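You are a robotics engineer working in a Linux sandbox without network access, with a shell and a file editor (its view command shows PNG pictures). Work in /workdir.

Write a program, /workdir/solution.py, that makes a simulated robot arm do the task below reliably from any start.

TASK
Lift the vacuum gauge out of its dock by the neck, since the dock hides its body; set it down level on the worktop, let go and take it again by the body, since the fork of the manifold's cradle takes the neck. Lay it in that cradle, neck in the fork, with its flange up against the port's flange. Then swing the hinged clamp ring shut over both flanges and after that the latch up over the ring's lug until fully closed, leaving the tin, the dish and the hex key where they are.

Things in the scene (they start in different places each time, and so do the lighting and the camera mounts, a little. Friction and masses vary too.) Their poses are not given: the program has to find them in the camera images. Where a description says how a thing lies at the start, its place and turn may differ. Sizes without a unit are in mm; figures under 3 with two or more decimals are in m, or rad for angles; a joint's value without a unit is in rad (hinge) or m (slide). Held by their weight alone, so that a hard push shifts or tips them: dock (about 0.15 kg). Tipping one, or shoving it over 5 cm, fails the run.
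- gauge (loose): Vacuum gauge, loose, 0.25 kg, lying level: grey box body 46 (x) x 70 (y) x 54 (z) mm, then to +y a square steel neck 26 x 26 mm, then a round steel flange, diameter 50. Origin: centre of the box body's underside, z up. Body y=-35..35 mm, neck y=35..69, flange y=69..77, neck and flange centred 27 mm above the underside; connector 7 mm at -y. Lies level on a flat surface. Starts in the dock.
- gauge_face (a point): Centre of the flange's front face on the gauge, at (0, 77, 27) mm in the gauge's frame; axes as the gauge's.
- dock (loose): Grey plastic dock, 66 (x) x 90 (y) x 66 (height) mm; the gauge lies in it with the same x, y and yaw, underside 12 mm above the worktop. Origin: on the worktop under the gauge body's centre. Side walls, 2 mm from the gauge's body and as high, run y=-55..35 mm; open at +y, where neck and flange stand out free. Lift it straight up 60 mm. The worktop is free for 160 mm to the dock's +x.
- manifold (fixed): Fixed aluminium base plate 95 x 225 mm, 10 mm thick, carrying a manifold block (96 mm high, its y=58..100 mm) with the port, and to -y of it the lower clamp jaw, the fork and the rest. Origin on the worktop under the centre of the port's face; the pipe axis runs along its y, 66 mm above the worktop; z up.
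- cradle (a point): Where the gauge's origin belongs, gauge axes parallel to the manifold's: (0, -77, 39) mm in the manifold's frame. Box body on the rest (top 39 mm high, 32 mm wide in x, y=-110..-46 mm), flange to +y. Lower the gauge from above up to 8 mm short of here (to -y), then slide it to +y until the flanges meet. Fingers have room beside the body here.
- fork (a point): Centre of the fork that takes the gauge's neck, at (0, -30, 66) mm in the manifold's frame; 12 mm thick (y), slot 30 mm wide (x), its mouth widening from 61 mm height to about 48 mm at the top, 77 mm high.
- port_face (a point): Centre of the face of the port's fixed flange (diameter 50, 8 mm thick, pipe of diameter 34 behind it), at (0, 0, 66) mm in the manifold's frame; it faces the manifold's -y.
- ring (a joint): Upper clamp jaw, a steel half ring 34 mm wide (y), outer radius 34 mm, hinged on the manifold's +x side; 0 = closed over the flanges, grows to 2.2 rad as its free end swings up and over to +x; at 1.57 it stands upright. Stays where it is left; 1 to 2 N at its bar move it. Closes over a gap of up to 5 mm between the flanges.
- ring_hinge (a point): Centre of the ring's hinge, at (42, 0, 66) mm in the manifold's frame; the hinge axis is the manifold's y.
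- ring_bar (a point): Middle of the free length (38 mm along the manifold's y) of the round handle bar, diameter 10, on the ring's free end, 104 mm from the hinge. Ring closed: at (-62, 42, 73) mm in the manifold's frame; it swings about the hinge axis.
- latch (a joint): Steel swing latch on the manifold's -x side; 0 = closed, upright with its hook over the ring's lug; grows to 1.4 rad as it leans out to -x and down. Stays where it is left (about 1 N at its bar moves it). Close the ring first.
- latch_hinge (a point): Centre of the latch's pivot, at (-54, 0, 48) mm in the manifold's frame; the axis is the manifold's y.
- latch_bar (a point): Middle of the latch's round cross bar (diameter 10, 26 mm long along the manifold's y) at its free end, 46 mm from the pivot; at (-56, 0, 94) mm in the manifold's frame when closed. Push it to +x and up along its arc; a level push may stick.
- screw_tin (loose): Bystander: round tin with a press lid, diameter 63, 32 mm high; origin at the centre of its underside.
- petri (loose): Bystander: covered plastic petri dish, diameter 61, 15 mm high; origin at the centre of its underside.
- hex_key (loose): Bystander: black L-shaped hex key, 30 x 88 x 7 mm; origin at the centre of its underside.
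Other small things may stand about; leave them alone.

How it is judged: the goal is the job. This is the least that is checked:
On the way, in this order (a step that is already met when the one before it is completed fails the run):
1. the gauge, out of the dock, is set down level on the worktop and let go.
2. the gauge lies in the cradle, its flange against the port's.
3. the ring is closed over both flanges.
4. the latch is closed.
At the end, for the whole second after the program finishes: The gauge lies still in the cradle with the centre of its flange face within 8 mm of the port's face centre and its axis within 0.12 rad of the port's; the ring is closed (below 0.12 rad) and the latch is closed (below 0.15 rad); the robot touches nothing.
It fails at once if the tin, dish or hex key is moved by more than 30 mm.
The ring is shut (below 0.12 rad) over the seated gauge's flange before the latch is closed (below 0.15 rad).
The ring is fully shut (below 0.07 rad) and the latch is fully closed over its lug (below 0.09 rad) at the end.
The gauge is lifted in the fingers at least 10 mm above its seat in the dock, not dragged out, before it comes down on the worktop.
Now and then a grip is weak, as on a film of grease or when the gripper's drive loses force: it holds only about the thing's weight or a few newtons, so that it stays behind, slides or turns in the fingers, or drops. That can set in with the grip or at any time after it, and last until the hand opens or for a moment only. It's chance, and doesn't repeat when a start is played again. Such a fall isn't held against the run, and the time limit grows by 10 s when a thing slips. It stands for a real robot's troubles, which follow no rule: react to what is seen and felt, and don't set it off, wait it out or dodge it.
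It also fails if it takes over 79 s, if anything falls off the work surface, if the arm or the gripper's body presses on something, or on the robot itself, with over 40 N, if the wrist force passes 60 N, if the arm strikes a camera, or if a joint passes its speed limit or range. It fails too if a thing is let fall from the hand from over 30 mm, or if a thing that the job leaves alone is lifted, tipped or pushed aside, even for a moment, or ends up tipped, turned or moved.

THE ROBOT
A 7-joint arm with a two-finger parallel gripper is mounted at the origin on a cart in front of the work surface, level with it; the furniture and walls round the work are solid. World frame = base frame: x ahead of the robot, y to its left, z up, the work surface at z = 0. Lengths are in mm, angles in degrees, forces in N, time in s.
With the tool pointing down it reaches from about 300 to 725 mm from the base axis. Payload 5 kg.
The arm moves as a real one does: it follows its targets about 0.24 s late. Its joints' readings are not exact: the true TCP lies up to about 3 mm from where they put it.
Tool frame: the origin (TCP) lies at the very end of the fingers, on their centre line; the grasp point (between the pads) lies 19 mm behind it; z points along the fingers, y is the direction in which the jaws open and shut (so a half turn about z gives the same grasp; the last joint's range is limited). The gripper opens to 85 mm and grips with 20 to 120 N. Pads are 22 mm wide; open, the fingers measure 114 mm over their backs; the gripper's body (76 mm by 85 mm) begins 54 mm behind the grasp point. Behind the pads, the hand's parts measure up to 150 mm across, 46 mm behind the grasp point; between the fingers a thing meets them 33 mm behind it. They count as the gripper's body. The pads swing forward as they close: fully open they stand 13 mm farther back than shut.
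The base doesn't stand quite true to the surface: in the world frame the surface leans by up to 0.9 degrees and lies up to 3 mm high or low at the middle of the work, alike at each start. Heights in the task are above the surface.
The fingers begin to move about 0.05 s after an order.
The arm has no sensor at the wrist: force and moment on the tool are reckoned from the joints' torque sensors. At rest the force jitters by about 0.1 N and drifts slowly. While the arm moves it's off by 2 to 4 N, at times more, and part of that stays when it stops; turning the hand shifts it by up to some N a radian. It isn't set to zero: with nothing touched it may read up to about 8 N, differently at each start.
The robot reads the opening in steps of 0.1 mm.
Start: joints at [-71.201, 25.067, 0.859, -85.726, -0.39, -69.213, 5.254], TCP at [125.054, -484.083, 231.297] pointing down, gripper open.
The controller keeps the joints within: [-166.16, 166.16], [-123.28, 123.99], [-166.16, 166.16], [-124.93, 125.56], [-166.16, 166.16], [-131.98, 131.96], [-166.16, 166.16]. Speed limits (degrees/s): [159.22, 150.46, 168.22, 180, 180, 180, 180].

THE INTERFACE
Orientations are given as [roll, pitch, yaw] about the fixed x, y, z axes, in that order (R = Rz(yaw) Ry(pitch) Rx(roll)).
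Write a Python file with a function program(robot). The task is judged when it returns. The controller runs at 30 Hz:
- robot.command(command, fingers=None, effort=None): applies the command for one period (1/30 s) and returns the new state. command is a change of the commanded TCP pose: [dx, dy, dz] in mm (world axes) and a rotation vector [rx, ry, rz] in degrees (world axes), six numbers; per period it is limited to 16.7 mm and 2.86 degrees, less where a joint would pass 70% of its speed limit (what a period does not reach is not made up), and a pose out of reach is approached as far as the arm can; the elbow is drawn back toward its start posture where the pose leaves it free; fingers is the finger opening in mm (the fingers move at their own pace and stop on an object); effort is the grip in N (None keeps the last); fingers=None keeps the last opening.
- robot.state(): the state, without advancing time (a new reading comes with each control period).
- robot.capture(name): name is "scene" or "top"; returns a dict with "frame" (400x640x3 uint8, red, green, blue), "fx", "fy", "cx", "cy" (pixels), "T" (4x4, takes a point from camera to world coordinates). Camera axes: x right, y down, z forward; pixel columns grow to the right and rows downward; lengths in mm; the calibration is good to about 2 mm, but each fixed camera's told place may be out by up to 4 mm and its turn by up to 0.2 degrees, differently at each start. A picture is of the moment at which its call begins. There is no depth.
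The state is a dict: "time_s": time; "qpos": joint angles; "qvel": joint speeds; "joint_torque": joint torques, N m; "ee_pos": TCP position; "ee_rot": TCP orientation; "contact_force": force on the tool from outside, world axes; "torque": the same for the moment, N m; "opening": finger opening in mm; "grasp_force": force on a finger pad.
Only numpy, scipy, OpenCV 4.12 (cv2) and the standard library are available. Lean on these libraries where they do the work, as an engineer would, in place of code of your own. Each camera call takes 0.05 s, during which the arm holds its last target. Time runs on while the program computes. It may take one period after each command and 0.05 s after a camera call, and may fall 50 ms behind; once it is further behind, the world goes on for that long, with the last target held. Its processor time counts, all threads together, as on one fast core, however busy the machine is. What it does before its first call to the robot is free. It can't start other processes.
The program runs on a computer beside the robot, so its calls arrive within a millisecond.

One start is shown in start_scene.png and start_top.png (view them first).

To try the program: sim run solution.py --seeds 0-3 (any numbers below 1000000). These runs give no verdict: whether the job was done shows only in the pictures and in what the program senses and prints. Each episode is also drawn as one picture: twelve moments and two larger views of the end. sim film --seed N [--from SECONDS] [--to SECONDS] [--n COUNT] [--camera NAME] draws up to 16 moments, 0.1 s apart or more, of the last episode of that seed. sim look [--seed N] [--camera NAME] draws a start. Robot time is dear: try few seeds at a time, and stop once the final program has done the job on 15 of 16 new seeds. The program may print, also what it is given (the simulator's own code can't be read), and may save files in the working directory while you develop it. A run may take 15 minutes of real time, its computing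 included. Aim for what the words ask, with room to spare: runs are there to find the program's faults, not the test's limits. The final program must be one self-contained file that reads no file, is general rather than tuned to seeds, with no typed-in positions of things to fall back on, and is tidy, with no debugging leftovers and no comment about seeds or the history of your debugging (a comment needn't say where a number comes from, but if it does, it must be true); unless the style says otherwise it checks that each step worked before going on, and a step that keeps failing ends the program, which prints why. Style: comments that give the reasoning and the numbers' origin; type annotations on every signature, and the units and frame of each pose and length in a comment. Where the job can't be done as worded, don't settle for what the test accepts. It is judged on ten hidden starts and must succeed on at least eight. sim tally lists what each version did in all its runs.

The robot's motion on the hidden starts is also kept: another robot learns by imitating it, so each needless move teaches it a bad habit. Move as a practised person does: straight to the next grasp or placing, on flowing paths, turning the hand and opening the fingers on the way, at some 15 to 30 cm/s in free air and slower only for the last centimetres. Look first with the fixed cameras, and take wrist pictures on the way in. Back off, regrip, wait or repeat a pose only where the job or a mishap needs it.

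View /workdir/start_scene.png

View /workdir/start_top.png

```bash
cd /workdir; ls -la; sim --help; sim run --help; sim film --help; sim look --help; nproc; python3 -c "import sys;print(sys.version)"; pip list 2>/dev/null
```

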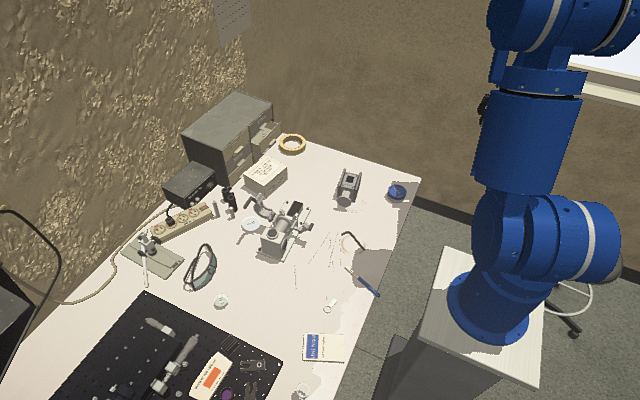

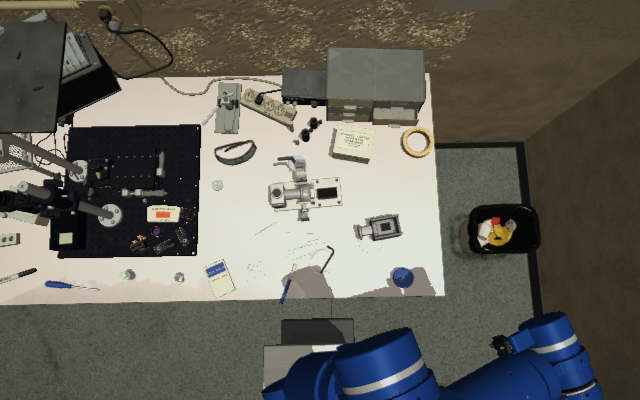

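```text
total 804
drwxr-xr-x  3 agent agent   4096 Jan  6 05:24 .
drwxr-xr-x 23 root  root    4096 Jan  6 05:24 ..
drwxr-xr-x  2 agent agent   4096 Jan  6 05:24 pics
-rw-r--r--  1 agent agent 456342 Jan  1  1970 start_scene.png
-rw-r--r--  1 agent agent 349559 Jan  1  1970 start_top.png
usage: sim [-h] {run,look,film,tally} ...

positional arguments:
  {run,look,film,tally}

options:
  -h, --help            show this help message and exit
usage: sim run [-h] [--seeds SEEDS] [--film] program

positional arguments:
  program

options:
  -h, --help     show this help message and exit
  --seeds SEEDS
  --film
usage: sim film [-h] [--seed SEED] [--from START] [--to STOP] [--n N]
                [--camera CAMERA]

options:
  -h, --help       show this help message and exit
  --seed SEED
  --from START
  --to STOP
  --n N
  --camera CAMERA
usage: sim look [-h] [--seed SEED] [--camera CAMERA]

options:
  -h, --help       show this help message and exit
  --seed SEED
  --camera CAMERA
4
3.13.15 (main, Aug  5 2026, 12:25:43) [GCC 15.3.0]
```

```bash
cd /workdir; mkdir -p data; cat > cap.py <<'E'
import numpy as np, pickle, time, os
def program(robot):
    s=robot.state()
    d={n:robot.capture(n) for n in ("scene","top")}
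    d['state']=s
    k=len(os.listdir('data'))
    pickle.dump(d,open(f'data/c{k:02d}.pkl','wb'))
    print(k,s)
    for n in ("scene","top"):
        print({a:(np.round(b,3).tolist()) for a,b in d[n].items() if a!='frame'})
E
time sim run cap.py --seeds 0-3; ls -R pics data; sim tally; sim look --seed 1 --camera foo
```

```text
seed 0: ran (1.4 s)
  peaks (forces smoothed over 0.04 s; joint_speed as a share of its limit): {'wrist_N': 0.02, 'joint_speed': 0.0}
  printed:
    3 {'time_s': 0.0, 'qpos': array([-71.20178412,  25.10322864,   0.86415182, -85.76104178,
            -0.38491868, -69.21352603,   5.2542243 ]), 'qvel': array([-0.05450542, -0.02283089, -0.0442099 ,  0.00882739,  0.01911687,
            0.07179277,  0.00931028]), 'joint_torque': array([-8.95627934e-01, -7.16639545e+01, -4.37263017e+00,  1.97862938e+01,
           -1.80573876e+00,  1.90433078e-01,  6.40545891e-02]), 'ee_pos': array([ 125.00062447, -483.73052843,  230.77683164]), 'ee_rot': array([-1.79999928e+02,  7.51652830e-02, -7.55098569e+01]), 'contact_force': array([ 1.85998074,  1.1665199 , -1.80028942]), 'torque': array([ 0.19605352, -0.23273154,  0.05160278]), 'grasp_force': 0.0, 'opening': 85.358}
    {'fx': 361.596, 'fy': 361.596, 'cx': 314.715, 'cy': 198.367, 'T': [[-0.92, -0.287, 0.268, 260.334], [-0.393, 0.691, -0.607, 603.549], [-0.011, -0.664, -0.748, 936.426], [0.0, 0.0, 0.0, 1.0]]}
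    {'fx': 442.437, 'fy': 442.437, 'cx': 324.702, 'cy': 199.644, 'T': [[0.004, -0.985, 0.172, 358.853], [-1.0, -0.004, 0.002, -33.869], [-0.001, -0.172, -0.985, 1416.535], [0.0, 0.0, 0.0, 1.0]]}
seed 1: ran (1.4 s)
  peaks (forces smoothed over 0.04 s; joint_speed as a share of its limit): {'wrist_N': 0.02, 'joint_speed': 0.0}
  printed:
    1 {'time_s': 0.0, 'qpos': array([-71.20166056,  25.10334188,   0.8639795 , -85.76116477,
            -0.38488378, -69.21319921,   5.25398008]), 'qvel': array([-0.04644999, -0.00237298,  0.0608888 ,  0.05648291,  0.02603171,
            0.02997881,  0.02509233]), 'joint_torque': array([ 8.30904056e-01, -7.10935237e+01, -2.98465750e+00,  1.83298185e+01,
           -7.90921819e-01, -4.91916117e-01, -2.40860576e-02]), 'ee_pos': array([ 125.0006153 , -483.73106941,  230.77530282]), 'ee_rot': array([-1.79999958e+02,  7.50727215e-02, -7.55096569e+01]), 'contact_force': array([-0.49165632, -2.8292074 , -0.51055885]), 'torque': array([-0.02764945,  0.00145392, -0.02877333]), 'grasp_force': 0.0, 'opening': 85.358}
    {'fx': 361.596, 'fy': 361.596, 'cx': 314.715, 'cy': 198.367, 'T': [[-0.896, -0.335, 0.292, 275.675], [-0.444, 0.672, -0.592, 621.332], [0.002, -0.66, -0.751, 940.962], [0.0, 0.0, 0.0, 1.0]]}
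    {'fx': 442.437, 'fy': 442.437, 'cx': 324.702, 'cy': 199.644, 'T': [[-0.019, -0.989, 0.148, 361.08], [-1.0, 0.019, -0.004, -45.303], [0.001, -0.148, -0.989, 1413.578], [0.0, 0.0, 0.0, 1.0]]}
seed 2: ran (1.4 s)
  peaks (forces smoothed over 0.04 s; joint_speed as a share of its limit): {'wrist_N': 0.02, 'joint_speed': 0.0}
  printed:
    2 {'time_s': 0.0, 'qpos': array([-71.20149425,  25.10334611,   0.86405897, -85.7610533 ,
            -0.38501821, -69.21310008,   5.25406242]), 'qvel': array([ 0.03492085,  0.01960596,  0.03442447, -0.03133258,  0.01923143,
            0.00187101,  0.00806415]), 'joint_torque': array([ 2.69352898e-01, -7.16188494e+01, -3.36296938e+00,  1.96592880e+01,
           -1.34018728e+00,  1.91167339e-02, -2.83541024e-02]), 'ee_pos': array([ 125.00251527, -483.73241985,  230.77593428]), 'ee_rot': array([ 1.79999969e+02,  7.48582804e-02, -7.55094539e+01]), 'contact_force': array([-0.16059758,  0.33368196, -2.00193406]), 'torque': array([ 0.01151607, -0.15235959, -0.03024078]), 'grasp_force': 0.0, 'opening': 85.358}
    {'fx': 361.596, 'fy': 361.596, 'cx': 314.715, 'cy': 198.367, 'T': [[-0.901, -0.33, 0.281, 256.392], [-0.433, 0.675, -0.597, 601.596], [0.007, -0.66, -0.751, 947.024], [0.0, 0.0, 0.0, 1.0]]}
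    {'fx': 442.437, 'fy': 442.437, 'cx': 324.702, 'cy': 199.644, 'T': [[-0.029, -0.986, 0.167, 345.804], [-1.0, 0.03, 0.006, -51.975], [-0.011, -0.166, -0.986, 1440.304], [0.0, 0.0, 0.0, 1.0]]}
seed 3: ran (1.4 s)
  peaks (forces smoothed over 0.04 s; joint_speed as a share of its limit): {'wrist_N': 0.02, 'joint_speed': 0.0}
  printed:
    0 {'time_s': 0.0, 'qpos': array([-71.20161409,  25.10332387,   0.86393556, -85.76106734,
            -0.38471748, -69.21326432,   5.25410138]), 'qvel': array([ 0.00616632,  0.03047799, -0.00945903, -0.01850665, -0.00745702,
           -0.0453529 ,  0.00088041]), 'joint_torque': array([-4.91543401e-01, -6.94311531e+01, -3.68803559e+00,  1.83812730e+01,
           -1.24277121e+00,  8.58598956e-02,  5.49863693e-02]), 'ee_pos': array([ 125.00165688, -483.73102878,  230.77588322]), 'ee_rot': array([-1.79999818e+02,  7.50353290e-02, -7.55098312e+01]), 'contact_force': array([1.07266154, 1.13280242, 2.32121159]), 'torque': array([-0.02463404, -0.07662732,  0.039456  ]), 'grasp_force': 0.0, 'opening': 85.358}
    {'fx': 361.596, 'fy': 361.596, 'cx': 314.715, 'cy': 198.367, 'T': [[-0.894, -0.348, 0.281, 265.325], [-0.447, 0.668, -0.596, 612.805], [0.02, -0.658, -0.753, 951.119], [0.0, 0.0, 0.0, 1.0]]}
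    {'fx': 442.437, 'fy': 442.437, 'cx': 324.702, 'cy': 199.644, 'T': [[-0.012, -0.988, 0.155, 361.251], [-1.0, 0.014, 0.008, -52.507], [-0.01, -0.155, -0.988, 1435.522], [0.0, 0.0, 0.0, 1.0]]}
4 run
data:
c00.pkl
c01.pkl
c02.pkl
c03.pkl

pics:
version 1, cap.py: 4 runs, on seeds 0-3; peak wrist force 0 N, highest fall 0 mm, largest shift of a thing to be left alone 0 mm
The program as it stands hasn't run.

real	0m6.924s
user	0m0.020s
sys	0m0.008s
refused: cameras: scene, top
```

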